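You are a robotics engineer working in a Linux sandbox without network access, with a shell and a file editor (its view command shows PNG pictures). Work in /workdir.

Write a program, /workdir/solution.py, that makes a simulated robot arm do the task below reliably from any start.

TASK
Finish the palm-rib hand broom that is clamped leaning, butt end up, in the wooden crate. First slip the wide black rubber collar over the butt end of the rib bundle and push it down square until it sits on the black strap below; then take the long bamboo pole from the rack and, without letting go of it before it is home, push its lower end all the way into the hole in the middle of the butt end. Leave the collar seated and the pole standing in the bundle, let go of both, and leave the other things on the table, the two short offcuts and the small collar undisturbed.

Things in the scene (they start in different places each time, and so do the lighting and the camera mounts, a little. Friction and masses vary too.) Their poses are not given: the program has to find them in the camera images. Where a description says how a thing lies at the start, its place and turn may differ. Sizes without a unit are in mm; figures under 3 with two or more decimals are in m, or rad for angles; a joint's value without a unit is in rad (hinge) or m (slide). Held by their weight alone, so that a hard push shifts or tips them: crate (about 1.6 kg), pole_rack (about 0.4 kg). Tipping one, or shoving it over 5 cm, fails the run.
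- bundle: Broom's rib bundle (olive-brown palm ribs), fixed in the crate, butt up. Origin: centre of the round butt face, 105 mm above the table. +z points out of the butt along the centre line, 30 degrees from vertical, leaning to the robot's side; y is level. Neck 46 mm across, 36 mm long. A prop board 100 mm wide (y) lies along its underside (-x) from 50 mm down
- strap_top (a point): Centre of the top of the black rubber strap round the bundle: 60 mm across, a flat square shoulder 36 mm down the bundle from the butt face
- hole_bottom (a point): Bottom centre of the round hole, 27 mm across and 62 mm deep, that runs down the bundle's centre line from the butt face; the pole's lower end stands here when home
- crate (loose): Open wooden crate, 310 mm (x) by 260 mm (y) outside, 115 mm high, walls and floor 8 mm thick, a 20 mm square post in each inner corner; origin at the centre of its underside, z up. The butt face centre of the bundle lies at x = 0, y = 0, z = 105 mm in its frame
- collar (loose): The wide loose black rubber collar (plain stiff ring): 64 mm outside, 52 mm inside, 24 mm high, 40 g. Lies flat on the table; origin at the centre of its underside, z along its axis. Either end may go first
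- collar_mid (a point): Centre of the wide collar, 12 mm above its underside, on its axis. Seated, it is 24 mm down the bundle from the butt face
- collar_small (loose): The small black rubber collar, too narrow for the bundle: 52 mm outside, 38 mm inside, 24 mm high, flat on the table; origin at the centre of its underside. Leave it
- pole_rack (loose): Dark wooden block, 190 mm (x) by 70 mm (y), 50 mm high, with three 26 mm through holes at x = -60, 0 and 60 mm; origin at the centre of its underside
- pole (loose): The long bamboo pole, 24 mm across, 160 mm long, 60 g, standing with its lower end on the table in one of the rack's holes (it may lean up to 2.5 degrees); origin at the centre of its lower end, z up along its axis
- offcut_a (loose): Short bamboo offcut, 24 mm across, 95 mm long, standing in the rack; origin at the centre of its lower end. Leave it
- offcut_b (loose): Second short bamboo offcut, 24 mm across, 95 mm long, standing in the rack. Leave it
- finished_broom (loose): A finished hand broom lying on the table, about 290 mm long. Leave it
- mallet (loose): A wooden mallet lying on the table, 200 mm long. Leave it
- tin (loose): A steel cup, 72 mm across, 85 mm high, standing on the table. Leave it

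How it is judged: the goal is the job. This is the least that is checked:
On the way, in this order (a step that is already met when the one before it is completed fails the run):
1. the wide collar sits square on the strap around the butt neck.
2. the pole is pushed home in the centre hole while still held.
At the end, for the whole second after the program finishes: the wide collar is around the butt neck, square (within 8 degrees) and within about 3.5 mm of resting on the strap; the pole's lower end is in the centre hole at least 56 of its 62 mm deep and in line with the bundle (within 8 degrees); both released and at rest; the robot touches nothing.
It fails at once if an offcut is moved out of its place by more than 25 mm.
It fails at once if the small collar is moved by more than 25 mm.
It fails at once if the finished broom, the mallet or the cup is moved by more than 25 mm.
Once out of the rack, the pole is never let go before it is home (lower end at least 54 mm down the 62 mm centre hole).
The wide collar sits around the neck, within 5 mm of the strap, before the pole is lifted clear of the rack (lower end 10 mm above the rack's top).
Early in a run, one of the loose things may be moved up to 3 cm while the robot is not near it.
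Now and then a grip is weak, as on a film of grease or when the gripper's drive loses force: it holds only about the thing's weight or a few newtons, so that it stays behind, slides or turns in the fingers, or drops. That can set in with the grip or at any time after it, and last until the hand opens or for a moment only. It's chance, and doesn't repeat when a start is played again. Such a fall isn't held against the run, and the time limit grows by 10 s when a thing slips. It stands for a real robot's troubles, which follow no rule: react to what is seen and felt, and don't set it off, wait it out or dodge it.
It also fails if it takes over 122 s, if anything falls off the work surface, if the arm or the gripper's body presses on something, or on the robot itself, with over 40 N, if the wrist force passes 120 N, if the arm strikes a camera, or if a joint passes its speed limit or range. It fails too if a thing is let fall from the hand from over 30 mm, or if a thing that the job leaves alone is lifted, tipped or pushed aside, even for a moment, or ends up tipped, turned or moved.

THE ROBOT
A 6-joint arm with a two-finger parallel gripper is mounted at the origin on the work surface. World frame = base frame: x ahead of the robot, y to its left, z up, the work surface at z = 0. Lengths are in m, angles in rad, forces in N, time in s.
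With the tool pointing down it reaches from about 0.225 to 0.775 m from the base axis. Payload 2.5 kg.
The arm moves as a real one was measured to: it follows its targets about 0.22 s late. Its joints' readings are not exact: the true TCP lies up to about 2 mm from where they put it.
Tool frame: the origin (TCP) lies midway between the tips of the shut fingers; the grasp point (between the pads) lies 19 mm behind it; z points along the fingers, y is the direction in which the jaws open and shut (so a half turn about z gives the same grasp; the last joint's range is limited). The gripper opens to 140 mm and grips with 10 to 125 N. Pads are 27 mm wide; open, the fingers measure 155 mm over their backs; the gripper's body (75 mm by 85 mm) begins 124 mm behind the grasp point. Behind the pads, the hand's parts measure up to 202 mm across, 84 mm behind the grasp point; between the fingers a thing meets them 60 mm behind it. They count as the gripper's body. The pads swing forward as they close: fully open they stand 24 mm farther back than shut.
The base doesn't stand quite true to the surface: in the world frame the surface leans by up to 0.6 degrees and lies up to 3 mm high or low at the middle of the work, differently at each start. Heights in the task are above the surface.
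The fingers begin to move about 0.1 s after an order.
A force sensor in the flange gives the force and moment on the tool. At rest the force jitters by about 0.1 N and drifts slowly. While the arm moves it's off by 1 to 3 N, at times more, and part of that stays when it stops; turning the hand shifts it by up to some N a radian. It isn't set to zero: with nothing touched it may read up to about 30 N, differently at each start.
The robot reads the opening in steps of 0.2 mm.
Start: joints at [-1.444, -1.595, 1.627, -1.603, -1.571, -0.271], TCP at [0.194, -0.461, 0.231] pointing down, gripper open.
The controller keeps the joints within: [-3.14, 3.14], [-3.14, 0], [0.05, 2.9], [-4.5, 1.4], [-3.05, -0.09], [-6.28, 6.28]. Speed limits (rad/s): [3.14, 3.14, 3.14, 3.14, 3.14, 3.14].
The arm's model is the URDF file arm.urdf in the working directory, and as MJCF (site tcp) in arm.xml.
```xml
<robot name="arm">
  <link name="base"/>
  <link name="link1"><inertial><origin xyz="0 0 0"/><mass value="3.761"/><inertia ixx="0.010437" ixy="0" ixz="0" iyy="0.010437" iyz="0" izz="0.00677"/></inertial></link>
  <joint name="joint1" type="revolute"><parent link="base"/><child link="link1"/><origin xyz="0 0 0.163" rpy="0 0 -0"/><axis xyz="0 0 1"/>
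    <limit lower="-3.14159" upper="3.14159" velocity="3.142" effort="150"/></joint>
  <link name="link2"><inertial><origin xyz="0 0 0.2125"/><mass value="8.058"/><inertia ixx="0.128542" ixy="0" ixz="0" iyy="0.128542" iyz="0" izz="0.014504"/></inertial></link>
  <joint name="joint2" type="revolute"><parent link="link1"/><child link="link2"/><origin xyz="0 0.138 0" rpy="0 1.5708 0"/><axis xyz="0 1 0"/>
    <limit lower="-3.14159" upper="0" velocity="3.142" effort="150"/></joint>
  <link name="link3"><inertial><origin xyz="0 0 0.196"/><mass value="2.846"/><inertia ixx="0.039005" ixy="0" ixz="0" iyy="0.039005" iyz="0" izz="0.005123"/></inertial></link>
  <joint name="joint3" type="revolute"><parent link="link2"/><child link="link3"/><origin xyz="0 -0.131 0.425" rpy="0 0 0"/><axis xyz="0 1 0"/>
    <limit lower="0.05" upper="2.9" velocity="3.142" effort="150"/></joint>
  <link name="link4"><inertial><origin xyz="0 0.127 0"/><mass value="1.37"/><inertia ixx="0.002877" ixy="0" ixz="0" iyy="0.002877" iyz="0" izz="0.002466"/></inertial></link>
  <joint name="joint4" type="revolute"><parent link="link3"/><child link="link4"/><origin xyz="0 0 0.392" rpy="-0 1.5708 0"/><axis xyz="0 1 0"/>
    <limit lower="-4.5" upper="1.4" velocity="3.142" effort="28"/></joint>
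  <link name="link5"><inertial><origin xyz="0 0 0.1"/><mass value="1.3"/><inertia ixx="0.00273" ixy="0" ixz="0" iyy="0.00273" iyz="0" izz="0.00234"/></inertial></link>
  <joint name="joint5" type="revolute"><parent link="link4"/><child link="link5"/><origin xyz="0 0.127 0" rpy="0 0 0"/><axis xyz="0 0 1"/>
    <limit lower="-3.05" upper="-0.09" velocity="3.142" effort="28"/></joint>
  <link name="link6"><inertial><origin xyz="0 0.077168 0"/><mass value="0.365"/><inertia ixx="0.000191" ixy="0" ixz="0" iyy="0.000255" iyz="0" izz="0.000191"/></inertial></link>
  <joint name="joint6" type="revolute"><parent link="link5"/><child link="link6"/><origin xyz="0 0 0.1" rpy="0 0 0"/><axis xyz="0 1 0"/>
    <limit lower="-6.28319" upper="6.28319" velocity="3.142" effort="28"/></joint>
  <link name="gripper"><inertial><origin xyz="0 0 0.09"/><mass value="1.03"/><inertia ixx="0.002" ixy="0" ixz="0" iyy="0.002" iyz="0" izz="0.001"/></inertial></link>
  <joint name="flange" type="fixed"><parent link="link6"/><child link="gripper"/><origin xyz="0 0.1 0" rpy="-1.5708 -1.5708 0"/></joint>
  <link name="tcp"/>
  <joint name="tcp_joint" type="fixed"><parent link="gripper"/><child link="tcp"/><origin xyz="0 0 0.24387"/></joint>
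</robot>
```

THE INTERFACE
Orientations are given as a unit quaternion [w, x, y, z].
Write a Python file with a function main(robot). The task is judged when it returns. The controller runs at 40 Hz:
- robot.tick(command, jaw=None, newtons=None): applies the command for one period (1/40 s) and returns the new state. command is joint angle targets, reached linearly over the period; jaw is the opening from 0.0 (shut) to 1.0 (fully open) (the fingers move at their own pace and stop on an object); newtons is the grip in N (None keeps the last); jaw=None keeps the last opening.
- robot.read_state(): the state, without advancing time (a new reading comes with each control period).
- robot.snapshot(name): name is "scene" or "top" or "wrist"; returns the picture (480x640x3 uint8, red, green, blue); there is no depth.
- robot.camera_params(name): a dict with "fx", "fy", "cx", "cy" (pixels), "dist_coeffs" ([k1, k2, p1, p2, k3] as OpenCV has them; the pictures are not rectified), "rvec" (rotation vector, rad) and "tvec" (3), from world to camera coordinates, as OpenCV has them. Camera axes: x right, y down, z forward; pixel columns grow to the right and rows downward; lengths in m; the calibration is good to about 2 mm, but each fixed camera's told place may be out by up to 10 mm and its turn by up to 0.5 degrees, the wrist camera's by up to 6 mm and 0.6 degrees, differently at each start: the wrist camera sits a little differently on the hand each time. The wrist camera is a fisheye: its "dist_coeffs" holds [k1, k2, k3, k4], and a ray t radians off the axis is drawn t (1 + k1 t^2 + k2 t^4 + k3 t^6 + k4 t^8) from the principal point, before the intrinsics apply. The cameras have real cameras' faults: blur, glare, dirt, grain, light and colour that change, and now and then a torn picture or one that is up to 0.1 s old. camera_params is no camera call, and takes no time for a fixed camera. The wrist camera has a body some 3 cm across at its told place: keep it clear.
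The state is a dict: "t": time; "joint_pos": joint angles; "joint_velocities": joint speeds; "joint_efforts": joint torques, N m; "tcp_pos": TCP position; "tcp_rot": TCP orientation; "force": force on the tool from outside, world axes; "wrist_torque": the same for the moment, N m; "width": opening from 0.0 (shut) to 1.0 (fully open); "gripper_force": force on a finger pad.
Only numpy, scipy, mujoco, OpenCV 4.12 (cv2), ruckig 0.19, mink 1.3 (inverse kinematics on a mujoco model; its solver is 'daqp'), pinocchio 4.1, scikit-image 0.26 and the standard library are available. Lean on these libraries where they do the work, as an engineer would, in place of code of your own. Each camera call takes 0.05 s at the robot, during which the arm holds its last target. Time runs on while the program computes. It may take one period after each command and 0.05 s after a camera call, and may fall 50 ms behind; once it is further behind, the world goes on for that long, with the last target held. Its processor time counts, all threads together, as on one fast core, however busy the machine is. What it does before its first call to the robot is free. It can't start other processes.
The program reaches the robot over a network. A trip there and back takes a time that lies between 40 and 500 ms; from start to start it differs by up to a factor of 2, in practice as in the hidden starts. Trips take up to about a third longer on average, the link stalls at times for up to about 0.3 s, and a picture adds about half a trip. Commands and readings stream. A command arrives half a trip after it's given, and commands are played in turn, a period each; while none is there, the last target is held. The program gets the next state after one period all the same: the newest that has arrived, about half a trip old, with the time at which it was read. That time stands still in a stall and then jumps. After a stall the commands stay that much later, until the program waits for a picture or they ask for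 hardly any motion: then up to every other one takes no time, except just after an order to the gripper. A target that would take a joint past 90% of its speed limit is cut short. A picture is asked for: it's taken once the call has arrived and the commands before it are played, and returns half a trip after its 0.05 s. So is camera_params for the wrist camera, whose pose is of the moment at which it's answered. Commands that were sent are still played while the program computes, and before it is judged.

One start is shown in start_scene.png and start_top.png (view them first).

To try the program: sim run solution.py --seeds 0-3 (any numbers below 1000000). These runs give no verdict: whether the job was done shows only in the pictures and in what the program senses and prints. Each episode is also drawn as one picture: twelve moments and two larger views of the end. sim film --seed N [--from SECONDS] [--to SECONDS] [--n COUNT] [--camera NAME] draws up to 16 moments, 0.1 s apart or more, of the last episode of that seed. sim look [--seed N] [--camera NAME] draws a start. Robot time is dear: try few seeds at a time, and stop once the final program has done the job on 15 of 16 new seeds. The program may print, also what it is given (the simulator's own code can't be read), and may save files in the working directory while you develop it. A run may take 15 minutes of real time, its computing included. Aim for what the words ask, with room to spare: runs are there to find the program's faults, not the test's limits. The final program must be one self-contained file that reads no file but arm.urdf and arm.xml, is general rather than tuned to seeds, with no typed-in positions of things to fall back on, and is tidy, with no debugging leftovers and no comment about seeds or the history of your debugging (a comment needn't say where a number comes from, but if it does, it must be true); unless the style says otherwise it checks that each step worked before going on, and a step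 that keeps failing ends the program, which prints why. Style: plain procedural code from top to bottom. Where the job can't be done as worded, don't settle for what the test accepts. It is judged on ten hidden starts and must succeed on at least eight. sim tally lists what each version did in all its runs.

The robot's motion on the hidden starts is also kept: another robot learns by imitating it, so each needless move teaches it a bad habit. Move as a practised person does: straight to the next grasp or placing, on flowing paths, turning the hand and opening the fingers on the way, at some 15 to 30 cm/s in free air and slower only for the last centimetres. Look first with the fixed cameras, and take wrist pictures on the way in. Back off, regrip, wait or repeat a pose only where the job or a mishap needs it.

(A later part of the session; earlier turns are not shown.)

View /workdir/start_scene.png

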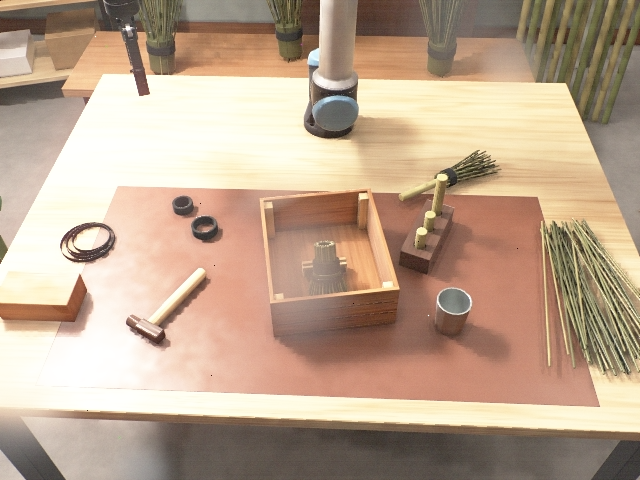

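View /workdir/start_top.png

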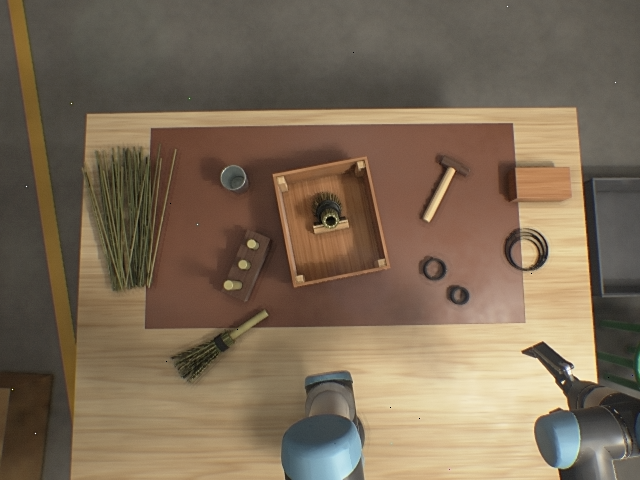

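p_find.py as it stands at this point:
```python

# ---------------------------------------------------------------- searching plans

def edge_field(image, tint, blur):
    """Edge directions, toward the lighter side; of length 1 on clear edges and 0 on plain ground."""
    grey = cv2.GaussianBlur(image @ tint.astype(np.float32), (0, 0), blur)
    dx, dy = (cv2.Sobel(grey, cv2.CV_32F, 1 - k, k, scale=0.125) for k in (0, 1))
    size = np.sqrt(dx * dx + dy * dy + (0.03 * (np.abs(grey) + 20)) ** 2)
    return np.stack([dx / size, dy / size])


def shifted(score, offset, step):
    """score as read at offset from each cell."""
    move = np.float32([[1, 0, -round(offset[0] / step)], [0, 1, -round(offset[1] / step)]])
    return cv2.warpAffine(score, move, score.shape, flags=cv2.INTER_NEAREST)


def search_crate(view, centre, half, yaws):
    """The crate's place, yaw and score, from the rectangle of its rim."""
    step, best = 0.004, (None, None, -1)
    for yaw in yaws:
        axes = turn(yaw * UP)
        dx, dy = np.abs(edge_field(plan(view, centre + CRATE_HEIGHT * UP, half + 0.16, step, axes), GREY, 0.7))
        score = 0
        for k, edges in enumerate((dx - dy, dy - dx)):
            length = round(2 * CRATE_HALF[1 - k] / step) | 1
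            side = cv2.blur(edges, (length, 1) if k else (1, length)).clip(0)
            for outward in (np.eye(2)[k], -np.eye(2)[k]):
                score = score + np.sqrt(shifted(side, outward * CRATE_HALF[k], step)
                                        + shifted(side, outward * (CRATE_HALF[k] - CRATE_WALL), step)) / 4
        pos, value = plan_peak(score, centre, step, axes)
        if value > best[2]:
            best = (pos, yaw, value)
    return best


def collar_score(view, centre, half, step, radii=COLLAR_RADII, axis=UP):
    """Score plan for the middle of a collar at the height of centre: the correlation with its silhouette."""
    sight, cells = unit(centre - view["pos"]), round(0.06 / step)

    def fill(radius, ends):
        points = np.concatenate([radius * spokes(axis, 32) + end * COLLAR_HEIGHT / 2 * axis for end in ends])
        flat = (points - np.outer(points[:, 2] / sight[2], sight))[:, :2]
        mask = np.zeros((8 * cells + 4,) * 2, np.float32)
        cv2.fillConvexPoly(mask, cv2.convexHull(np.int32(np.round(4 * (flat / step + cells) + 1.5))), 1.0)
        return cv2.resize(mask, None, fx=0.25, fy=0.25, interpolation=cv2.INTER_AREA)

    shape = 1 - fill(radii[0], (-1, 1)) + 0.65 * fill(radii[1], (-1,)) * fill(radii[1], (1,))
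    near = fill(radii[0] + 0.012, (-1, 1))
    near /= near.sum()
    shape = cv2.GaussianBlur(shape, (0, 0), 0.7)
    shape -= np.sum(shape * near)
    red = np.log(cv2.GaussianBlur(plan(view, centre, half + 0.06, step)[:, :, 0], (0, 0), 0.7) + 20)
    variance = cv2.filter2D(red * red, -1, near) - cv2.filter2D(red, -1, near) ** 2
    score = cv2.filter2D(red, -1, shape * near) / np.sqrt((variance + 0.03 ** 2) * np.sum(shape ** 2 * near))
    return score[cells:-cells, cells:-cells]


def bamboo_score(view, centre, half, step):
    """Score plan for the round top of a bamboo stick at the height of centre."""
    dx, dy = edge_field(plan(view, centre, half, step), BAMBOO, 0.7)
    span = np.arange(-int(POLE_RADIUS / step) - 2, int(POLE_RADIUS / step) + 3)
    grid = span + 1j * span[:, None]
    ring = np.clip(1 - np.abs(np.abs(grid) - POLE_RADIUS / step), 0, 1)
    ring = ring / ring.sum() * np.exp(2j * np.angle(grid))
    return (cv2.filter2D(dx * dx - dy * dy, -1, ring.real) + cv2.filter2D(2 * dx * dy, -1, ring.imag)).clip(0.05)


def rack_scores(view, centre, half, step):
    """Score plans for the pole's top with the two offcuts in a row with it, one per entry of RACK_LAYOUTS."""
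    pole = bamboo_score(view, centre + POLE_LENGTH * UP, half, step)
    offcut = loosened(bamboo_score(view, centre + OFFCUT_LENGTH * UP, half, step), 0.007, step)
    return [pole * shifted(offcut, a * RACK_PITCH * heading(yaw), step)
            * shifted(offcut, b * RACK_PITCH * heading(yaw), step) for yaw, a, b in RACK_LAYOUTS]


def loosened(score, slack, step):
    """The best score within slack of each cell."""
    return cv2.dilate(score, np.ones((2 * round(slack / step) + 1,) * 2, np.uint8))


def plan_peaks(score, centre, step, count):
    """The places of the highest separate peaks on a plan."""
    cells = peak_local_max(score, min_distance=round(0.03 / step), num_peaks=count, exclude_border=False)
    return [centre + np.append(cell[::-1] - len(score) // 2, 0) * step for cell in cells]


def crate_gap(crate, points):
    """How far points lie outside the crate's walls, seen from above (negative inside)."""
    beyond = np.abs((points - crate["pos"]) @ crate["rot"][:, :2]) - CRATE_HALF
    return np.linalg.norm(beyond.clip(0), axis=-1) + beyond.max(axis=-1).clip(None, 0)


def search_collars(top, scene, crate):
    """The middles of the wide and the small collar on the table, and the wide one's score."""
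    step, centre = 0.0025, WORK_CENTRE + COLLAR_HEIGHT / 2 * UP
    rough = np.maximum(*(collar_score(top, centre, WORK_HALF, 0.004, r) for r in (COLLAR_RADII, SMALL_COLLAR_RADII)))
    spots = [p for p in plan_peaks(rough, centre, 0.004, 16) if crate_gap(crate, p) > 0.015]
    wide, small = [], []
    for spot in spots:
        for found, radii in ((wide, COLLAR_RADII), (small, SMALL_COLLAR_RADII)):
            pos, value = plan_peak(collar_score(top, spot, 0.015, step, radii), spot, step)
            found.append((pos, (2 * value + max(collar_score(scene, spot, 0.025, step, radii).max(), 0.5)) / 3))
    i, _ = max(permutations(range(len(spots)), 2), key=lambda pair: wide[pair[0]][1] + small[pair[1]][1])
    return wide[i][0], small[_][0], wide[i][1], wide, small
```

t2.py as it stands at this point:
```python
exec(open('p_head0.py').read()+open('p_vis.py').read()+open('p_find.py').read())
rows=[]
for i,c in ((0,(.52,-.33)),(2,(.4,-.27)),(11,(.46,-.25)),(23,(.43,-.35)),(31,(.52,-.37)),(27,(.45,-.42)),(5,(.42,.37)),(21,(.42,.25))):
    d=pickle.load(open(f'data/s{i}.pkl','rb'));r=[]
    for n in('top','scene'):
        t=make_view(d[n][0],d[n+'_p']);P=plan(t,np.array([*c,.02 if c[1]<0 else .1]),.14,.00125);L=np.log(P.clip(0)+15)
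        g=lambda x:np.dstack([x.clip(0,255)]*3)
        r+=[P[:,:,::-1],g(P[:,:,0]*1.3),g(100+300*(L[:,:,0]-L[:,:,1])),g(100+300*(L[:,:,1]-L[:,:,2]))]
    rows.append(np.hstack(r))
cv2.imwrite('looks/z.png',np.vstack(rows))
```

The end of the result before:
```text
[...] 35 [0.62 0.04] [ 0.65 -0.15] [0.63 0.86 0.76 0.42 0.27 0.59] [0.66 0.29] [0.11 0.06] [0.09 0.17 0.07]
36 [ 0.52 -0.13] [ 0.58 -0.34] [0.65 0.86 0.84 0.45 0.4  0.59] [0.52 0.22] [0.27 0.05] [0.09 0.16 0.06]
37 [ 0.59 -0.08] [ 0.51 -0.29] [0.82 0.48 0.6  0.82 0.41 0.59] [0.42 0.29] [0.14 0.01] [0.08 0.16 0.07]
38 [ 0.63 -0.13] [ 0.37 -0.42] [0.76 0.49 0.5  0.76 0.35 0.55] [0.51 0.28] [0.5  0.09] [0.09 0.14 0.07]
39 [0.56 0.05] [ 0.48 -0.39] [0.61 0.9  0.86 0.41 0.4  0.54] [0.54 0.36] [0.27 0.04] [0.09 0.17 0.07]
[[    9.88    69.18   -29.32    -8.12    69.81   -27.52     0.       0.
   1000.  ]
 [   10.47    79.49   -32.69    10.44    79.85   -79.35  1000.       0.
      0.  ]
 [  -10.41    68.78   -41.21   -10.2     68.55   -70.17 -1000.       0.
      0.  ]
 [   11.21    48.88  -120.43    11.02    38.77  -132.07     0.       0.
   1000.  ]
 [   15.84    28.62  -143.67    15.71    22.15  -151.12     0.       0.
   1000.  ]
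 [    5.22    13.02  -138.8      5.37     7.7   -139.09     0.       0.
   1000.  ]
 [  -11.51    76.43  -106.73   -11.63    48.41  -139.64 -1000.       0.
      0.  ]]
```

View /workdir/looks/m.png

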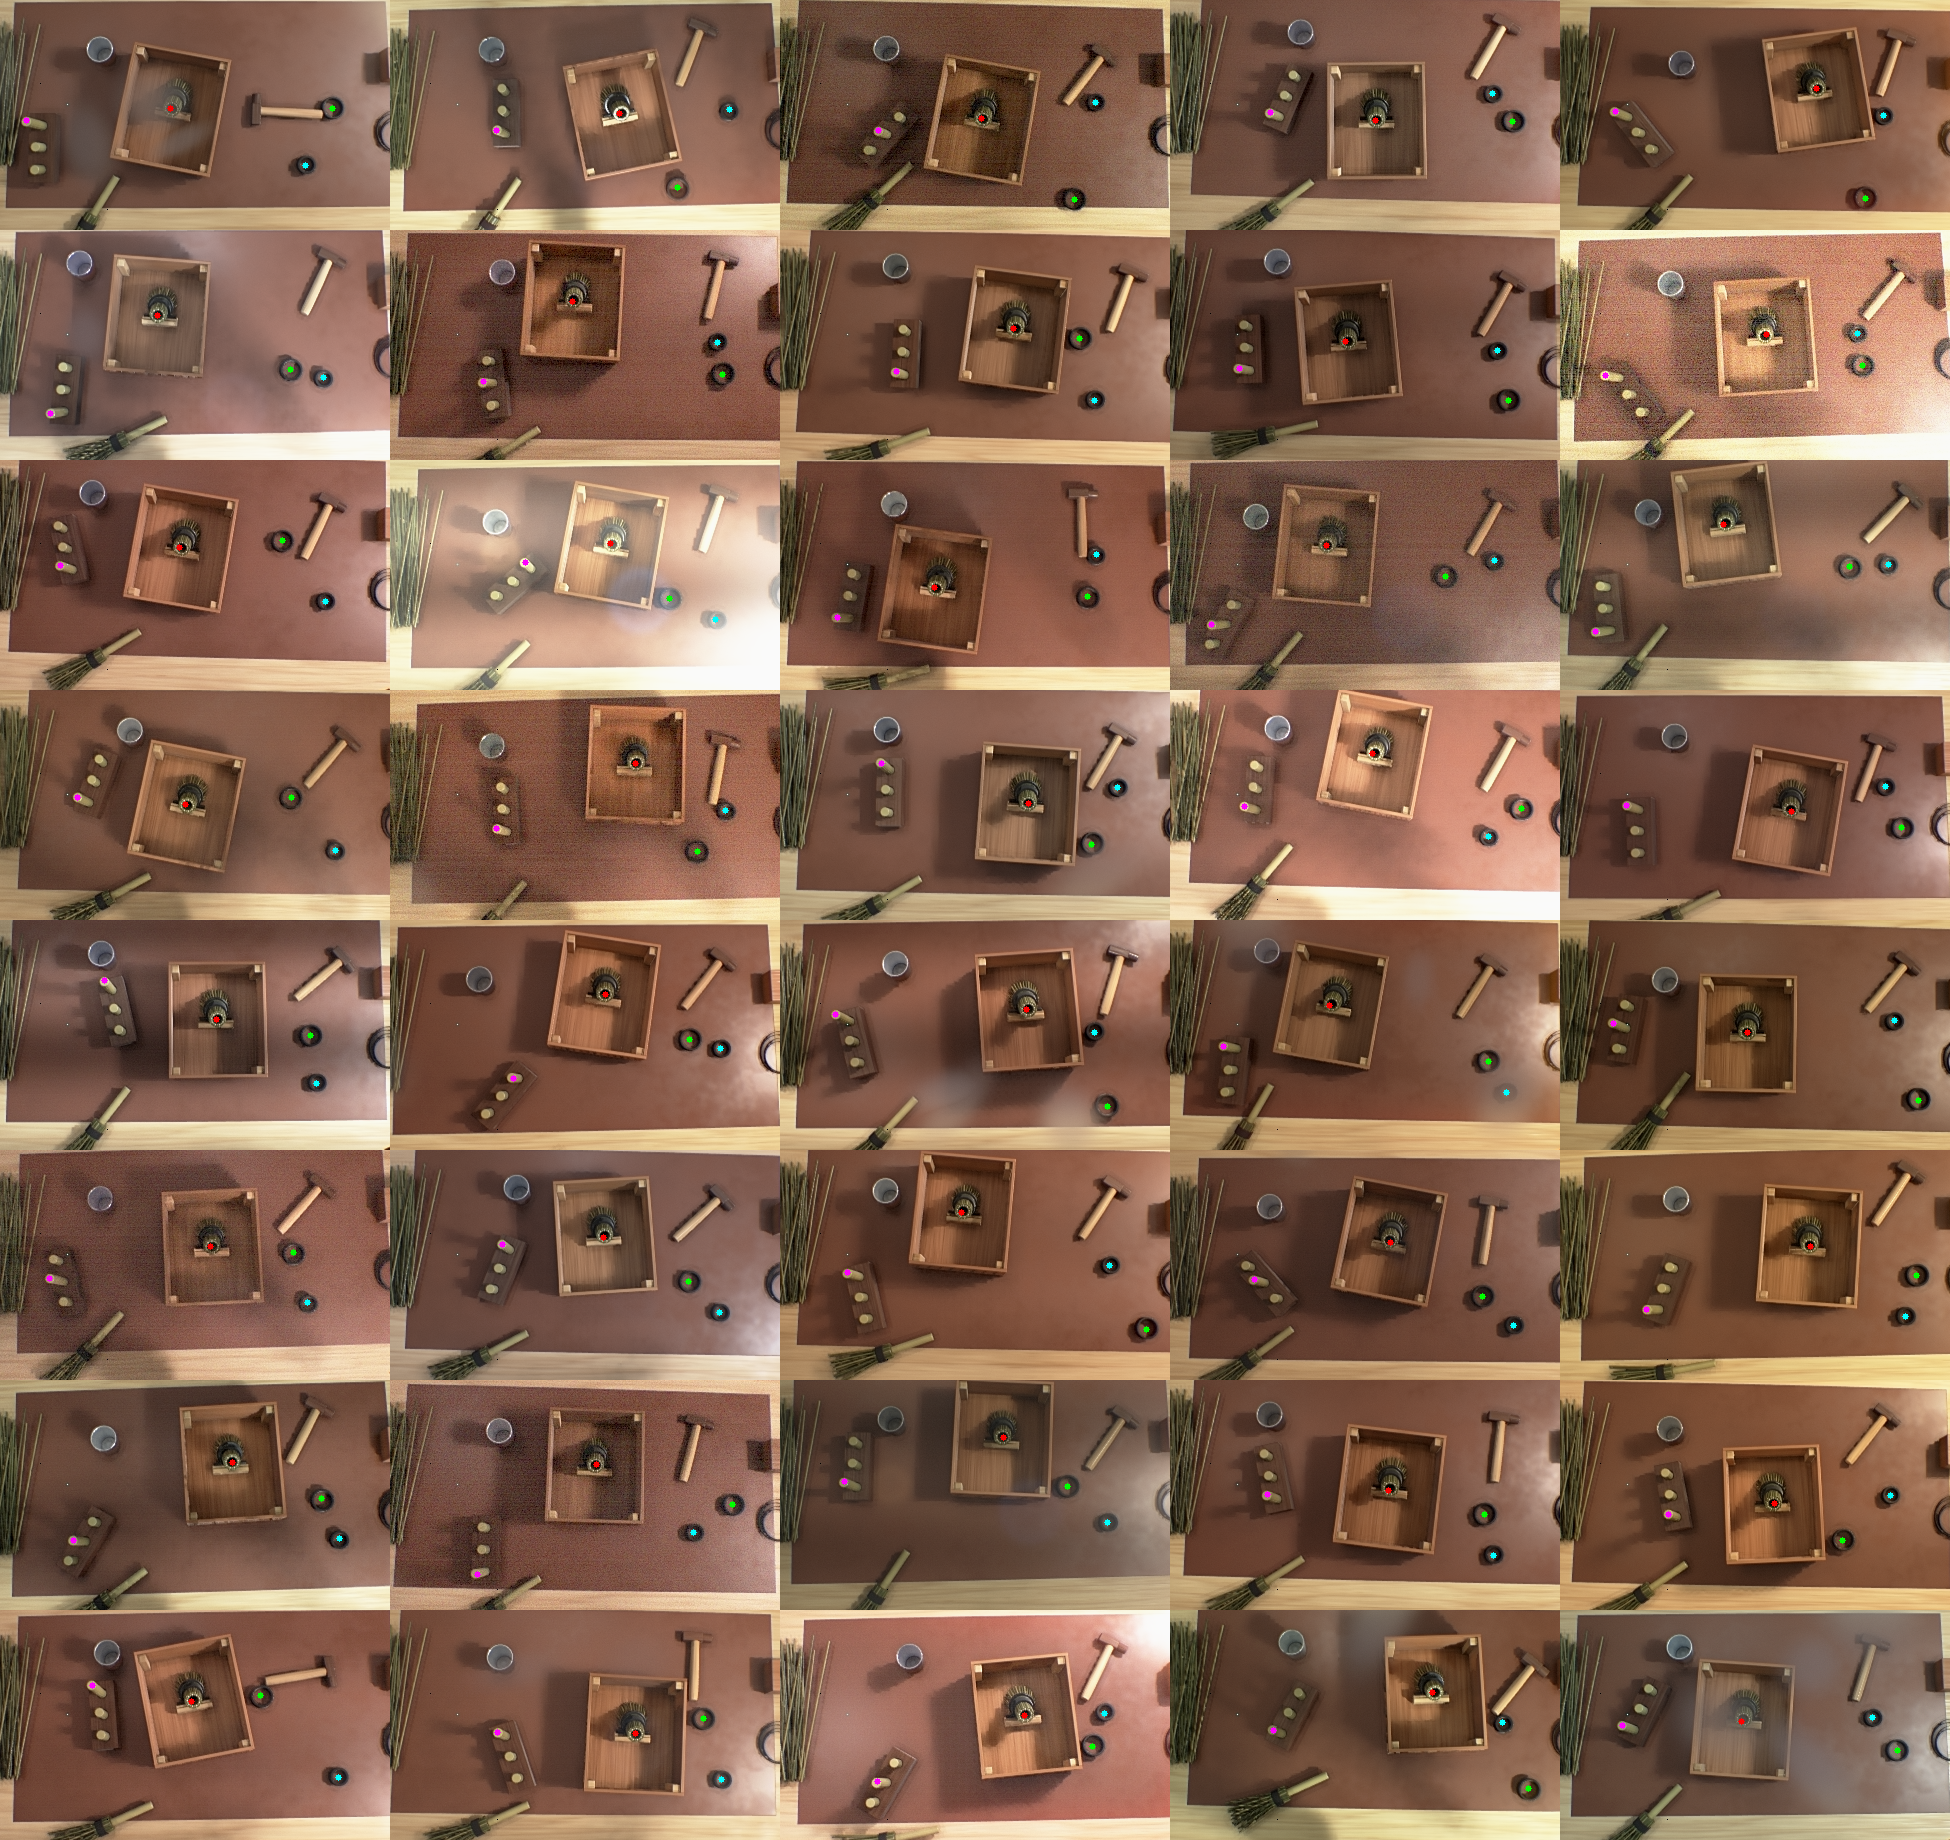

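```bash
cd /workdir; cat > p_head.py <<'E'
"""Finish the hand broom: seat the wide collar on the rib bundle, then push the pole home.

The fixed cameras give rough places. Wrist pictures, taken on the way in, are matched with the known
shapes to place things to about a millimetre. The wrist force tells when a part has landed.
"""
from itertools import permutations

import cv2
import mink
import mujoco
import numpy as np
from scipy.ndimage import convolve1d, gaussian_filter1d
from scipy.optimize import approx_fprime
from scipy.spatial.transform import Rotation
from skimage.feature import peak_local_max

UP = np.array([0.0, 0.0, 1.0])

# The things, in m and rad.
CRATE_HALF = np.array([0.155, 0.130])
CRATE_HEIGHT, CRATE_WALL = 0.115, 0.008
BUTT_HEIGHT, BUNDLE_LEAN = 0.105, np.radians(30)
NECK_RADIUS, NECK_LENGTH, STRAP_RADIUS = 0.023, 0.036, 0.030
HOLE_RADIUS, HOLE_DEPTH = 0.0135, 0.062
COLLAR_RADII, SMALL_COLLAR_RADII, COLLAR_HEIGHT = (0.032, 0.026), (0.026, 0.019), 0.024
POLE_RADIUS, POLE_LENGTH, OFFCUT_LENGTH = 0.012, 0.160, 0.095
RACK_PITCH, RACK_HEIGHT = 0.060, 0.050
# The rack's yaw, and the offcuts' holes counted from the pole's.
RACK_LAYOUTS = [(yaw, a, b) for yaw in np.radians(np.arange(-90, 90, 5)) for a, b in ((1, 2), (-1, 1), (-2, -1))]

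# The robot.
PERIOD = 1 / 40
FULL_OPENING = 0.140
WORK_CENTRE, WORK_HALF = np.array([0.5, 0.0, 0.0]), 0.55  # the square that is searched, around mid reach
FREE_SPEED, NEAR_SPEED, TURN_SPEED = 0.28, 0.08, 1.3

# Pictures: mixes of red, green and blue, and the scatter of an edge point in pixels.
GREY, RED, BAMBOO = np.ones(3) / 3, np.array([1.0, 0.0, 0.0]), np.array([-0.5, 1.5, 0.0])
EDGE_NOISE = 0.7

# Straight pieces of the open hand's silhouette (tool frame, mm), fitted to wrist pictures:
# start, end, the side on which the background shows, and the sides of the hand that are used.
HAND_EDGES = [
    ((9.88, 69.18, -29.32), (-8.12, 69.81, -27.52), (0, 0, 1), (1, -1)),
    ((10.47, 79.49, -32.69), (10.44, 79.85, -79.35), (1, 0, 0), (1, -1)),
    ((-10.41, 68.78, -41.21), (-10.20, 68.55, -70.17), (-1, 0, 0), (1, -1)),
    ((11.21, 48.88, -120.43), (11.02, 38.77, -132.07), (0, 0, 1), (1, -1)),
    ((15.84, 28.62, -143.67), (15.71, 22.15, -151.12), (0, 0, 1), (1, -1)),
    ((5.22, 13.02, -138.80), (5.37, 7.70, -139.09), (0, 0, 1), (1, -1)),
    ((-11.51, 76.43, -106.73), (-11.63, 48.41, -139.64), (-1, 0, 0), (1,)),
]


class StepFailed(Exception):
    """A step could not be done; the message says why."""

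E
python - <<'E'
s=open('p_find.py').read()
s=s.replace("i, _ = max(","i, j = max(").replace("small[_][0], wide[i][1], wide, small","small[j][0], wide[i][1]")
s+='''

def search_rack(view, centre, half, step, second=None):
    """The place of the pole's top, its entry of RACK_LAYOUTS and a score; a second view may back up the first."""
    scores = rack_scores(view, centre, half, step)
    if second is not None:
        scores = [np.sqrt(a * loosened(b, 0.015, step))
                  for a, b in zip(scores, rack_scores(second, centre, half, step))]
    best = np.argmax([score.max() for score in scores])
    top, value = plan_peak(scores[best], centre + POLE_LENGTH * UP, step)
    return top, RACK_LAYOUTS[best], value ** (1 / 3)
'''
open('p_find.py','w').write(s)
E
cat > p_arm.py <<'E'


# ---------------------------------------------------------------- the arm
# "arm" holds the robot, its newest "state", the last commanded pose ("pos", "rot") and the camera "mount".

def connect(robot):
    model = mink.Configuration(mujoco.MjModel.from_xml_path("arm.xml"))
    state = robot.read_state()
    model.update(state["joint_pos"])
    pos, rot = tool_pose(state)
    return {"robot": robot, "state": state, "model": model, "pos": pos, "rot": rot,
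            "task": mink.FrameTask("tcp", "site", position_cost=1.0, orientation_cost=0.3)}


def tool_pose(state):
    return np.array(state["tcp_pos"]), Rotation.from_quat(state["tcp_rot"], scalar_first=True).as_matrix()


def pointing_down(yaw):
    """The upright hand, its camera side toward yaw."""
    return np.column_stack([heading(yaw), heading(yaw - np.pi / 2), -UP])


def opening(arm):
    return arm["state"]["width"] * FULL_OPENING


def pad_setback(width):
    """How far the fingertips stand behind the TCP at an opening: they swing on links about 0.1 m long."""
    return 0.1 * (1 - np.sqrt(1 - (width / 0.2 - 0.05) ** 2))


def command(arm, pos, rot, width=None, newtons=None):
    """Send the hand to a pose for one period."""
    model, task = arm["model"], arm["task"]
    task.set_target(mink.SE3.from_rotation_and_translation(mink.SO3.from_matrix(rot), pos))
    for _ in range(3):
        model.integrate_inplace(mink.solve_ik(model, [task], PERIOD, "daqp", damping=1e-6), PERIOD)
    if np.linalg.norm(task.compute_error(model)) > 0.005:
        raise StepFailed("the hand cannot reach the pose that is needed")
    arm["pos"], arm["rot"] = pos, rot
    arm["state"] = arm["robot"].tick(model.q, None if width is None else width / FULL_OPENING, newtons)


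def hold(arm, seconds, width=None, newtons=None):
    """Keep the pose; returns the mean of the last force readings."""
    forces = []
    for _ in range(max(1, round(seconds / PERIOD))):
        command(arm, arm["pos"], arm["rot"], width, newtons)
        width = newtons = None
        forces.append(arm["state"]["force"])
    return np.mean(forces[-4:], axis=0)


def smooth_path(arm, legs, blend):
    """One pose per period through legs of (place, orientation, speed), corners rounded over blend seconds."""
    times, knots = [0.0], [np.append(arm["pos"], Rotation.from_matrix(arm["rot"]).as_quat())]
    for pos, rot, speed in legs:
        quat = Rotation.from_matrix(rot).as_quat()
        quat *= np.copysign(1, quat @ knots[-1][3:])
        angle = 2 * np.arccos(min(1, quat @ knots[-1][3:]))
        times.append(times[-1] + max(np.linalg.norm(pos - knots[-1][:3]) / speed, angle / TURN_SPEED, 1e-3))
        knots.append(np.append(pos, quat))
    clock = np.arange(PERIOD - blend / 2, times[-1] + blend / 2, PERIOD)
    window = np.hanning(round(blend / PERIOD) | 1)
    rows = np.column_stack([np.interp(clock, times, column) for column in np.transpose(knots)])
    rows = convolve1d(rows, window / window.sum(), axis=0, mode="nearest")
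    return list(zip(rows[:, :3], Rotation.from_quat(rows[:, 3:]).as_matrix()))


def move(arm, legs, width=None, blend=0.5, limit=30.0):
    """Follow legs; if the force changes by over limit newtons, ease back to where that was felt and return False."""
    rest = arm["state"]["force"]
    for pos, rot in smooth_path(arm, legs, blend):
        before = arm["state"]
        command(arm, pos, rot, width)
        width = None
        if np.linalg.norm(arm["state"]["force"] - rest) > limit:
            for pose in smooth_path(arm, [(*tool_pose(before), FREE_SPEED)], 0.1):
                command(arm, *pose)
            return False
    return True


def fixed_view(arm, name):
    return make_view(arm["robot"].snapshot(name), arm["robot"].camera_params(name))


def wrist_view(arm):
    """A wrist picture once the arm has caught up with its target; "tool" is the hand's pose in it."""
    hold(arm, 0.3)
    view = make_view(arm["robot"].snapshot("wrist"), arm["lens"])
    hold(arm, PERIOD)
    pos, rot = view["tool"] = tool_pose(arm["state"])
    view["pos"], view["rot"] = pos + rot @ arm["mount"][0], rot @ arm["mount"][1]
    return view


def calibrate_wrist(arm):
    """Find how the camera sits on the hand from the silhouette of the open fingers."""
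    hand = np.concatenate([line_outline(np.array(start) / 1000, np.array(end) / 1000, 8, side) * [1, flip, 1]
                           for start, end, side, flips in HAND_EDGES for flip in flips])
    arm["lens"] = arm["robot"].camera_params("wrist")
    for _ in range(3):
        view = make_view(arm["robot"].snapshot("wrist"), arm["lens"])
        pos, rot = view["pos"], view["rot"] = (view["pos"] - arm["pos"]) @ arm["rot"], arm["rot"].T @ view["rot"]
        x, match = fit_outline(view, lambda x: placed(hand, pos - turn(-x[3:]) @ (pos + x[:3]), turn(-x[3:])),
                               np.zeros(6), [0.003] * 3 + [0.005] * 3, (12, 8, 5, 3, 2, 1.5), RED)
        if match > 0.65:
            arm["mount"] = pos + x[:3], turn(x[3:]) @ rot
            return
    raise StepFailed("the wrist camera does not show the fingers clearly")
E
cat > p_probe.py <<'E'
import pickle
def main(robot):
    cv2.setNumThreads(1)
    arm=connect(robot);t=fixed_view(arm,'top');s=fixed_view(arm,'scene');calibrate_wrist(arm)
    p,y,v=search_crate(t,WORK_CENTRE,.35,np.radians(np.arange(-40,41,2.5)))
    s['pos']+=p-search_crate(s,p,.04,[y])[0]
    c,sm,_=search_collars(t,s,dict(pos=p,rot=turn(y*UP)));top,lay,_=search_rack(t,WORK_CENTRE,WORK_HALF,.004,s)
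    V=[]
    move(arm,[(c*[1,1,0]+.14*UP-.045*heading(-.5),pointing_down(-.5),FREE_SPEED)],.08);V.append(wrist_view(arm))
    R=pointing_down(y)@turn([0,BUNDLE_LEAN,0]);b=p+.105*UP
    move(arm,[(arm['pos']+.05*UP,arm['rot'],FREE_SPEED),(b-.09*R[:,2]-.03*R[:,0],R,FREE_SPEED)],.064);V.append(wrist_view(arm))
    move(arm,[(b-.125*R[:,2],R,FREE_SPEED)],.024);V.append(wrist_view(arm))
    move(arm,[(b+.09*UP,pointing_down(1.5),FREE_SPEED)],.1);V.append(wrist_view(arm))
    move(arm,[(top+.05*UP-.03*heading(lay[0]),pointing_down(lay[0]),FREE_SPEED)],.05);V.append(wrist_view(arm))
    print(R,arm['pos']-V[-1]['tool'][0])
    pickle.dump(dict(V=V,p=p,y=y,c=c,top=top,lay=lay),open('data/v.pkl','wb'))
E
cat p_head.py p_vis.py p_find.py p_arm.py p_probe.py > probe1.py; for s in 0 1 7; do sim run probe1.py --seeds $s; mv data/v.pkl data/v$s.pkl; done
python -c "
import cv2,numpy as np,pickle
cv2.imwrite('looks/z.png',np.vstack([np.hstack([cv2.resize(v['image'][90:370,180:490,::-1],None,fx=2,fy=2,interpolation=cv2.INTER_CUBIC) for v in [pickle.load(open(f'data/v{s}.pkl','rb'))['V'][k] for k in (0,1,4)]]) for s in (0,1,7)]))"
```

View /workdir/looks/z.png

```text
seed 0: ran (16.6 s, 0.4 s of it while the program computed)
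  peaks (forces smoothed over 0.04 s; joint_speed as a share of its limit): {'wrist_N': 1.36, 'joint_speed': 0.52}
  printed:
    [[ 0.84549714 -0.21643961  0.488148  ]
     [-0.1874422  -0.97629601 -0.10821981]
     [ 0.5         0.         -0.8660254 ]] [-3.97597918e-05  2.01085580e-04 -5.73528126e-06]
seed 0 drawn, picture: /workdir/pics/film_41_0.png
1 run
seed 1: ran (15.81 s, 0.41 s of it while the program computed)
  peaks (forces smoothed over 0.04 s; joint_speed as a share of its limit): {'wrist_N': 1.08, 'joint_speed': 0.59}
  printed:
    [[ 0.85286853  0.17364818  0.49240388]
     [ 0.15038373 -0.98480775  0.08682409]
     [ 0.5         0.         -0.8660254 ]] [-2.14521239e-05  9.16178304e-05  2.19392131e-06]
seed 1 drawn, picture: /workdir/pics/film_42_1.png
1 run
seed 7: ran (15.17 s, 0.41 s of it while the program computed)
  peaks (forces smoothed over 0.04 s; joint_speed as a share of its limit): {'wrist_N': 1.59, 'joint_speed': 0.57}
  printed:
    [[ 0.86272992 -0.08715574  0.49809735]
     [-0.07547909 -0.9961947  -0.04357787]
     [ 0.5         0.         -0.8660254 ]] [-2.85198022e-04  4.78588758e-04  2.26382644e-05]
seed 7 drawn, picture: /workdir/pics/film_43_7.png
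1 run
[ WARN:0@0.086] global loadsave.cpp:1063 imwrite_ Unsupported depth image for selected encoder is fallbacked to CV_8U.
```

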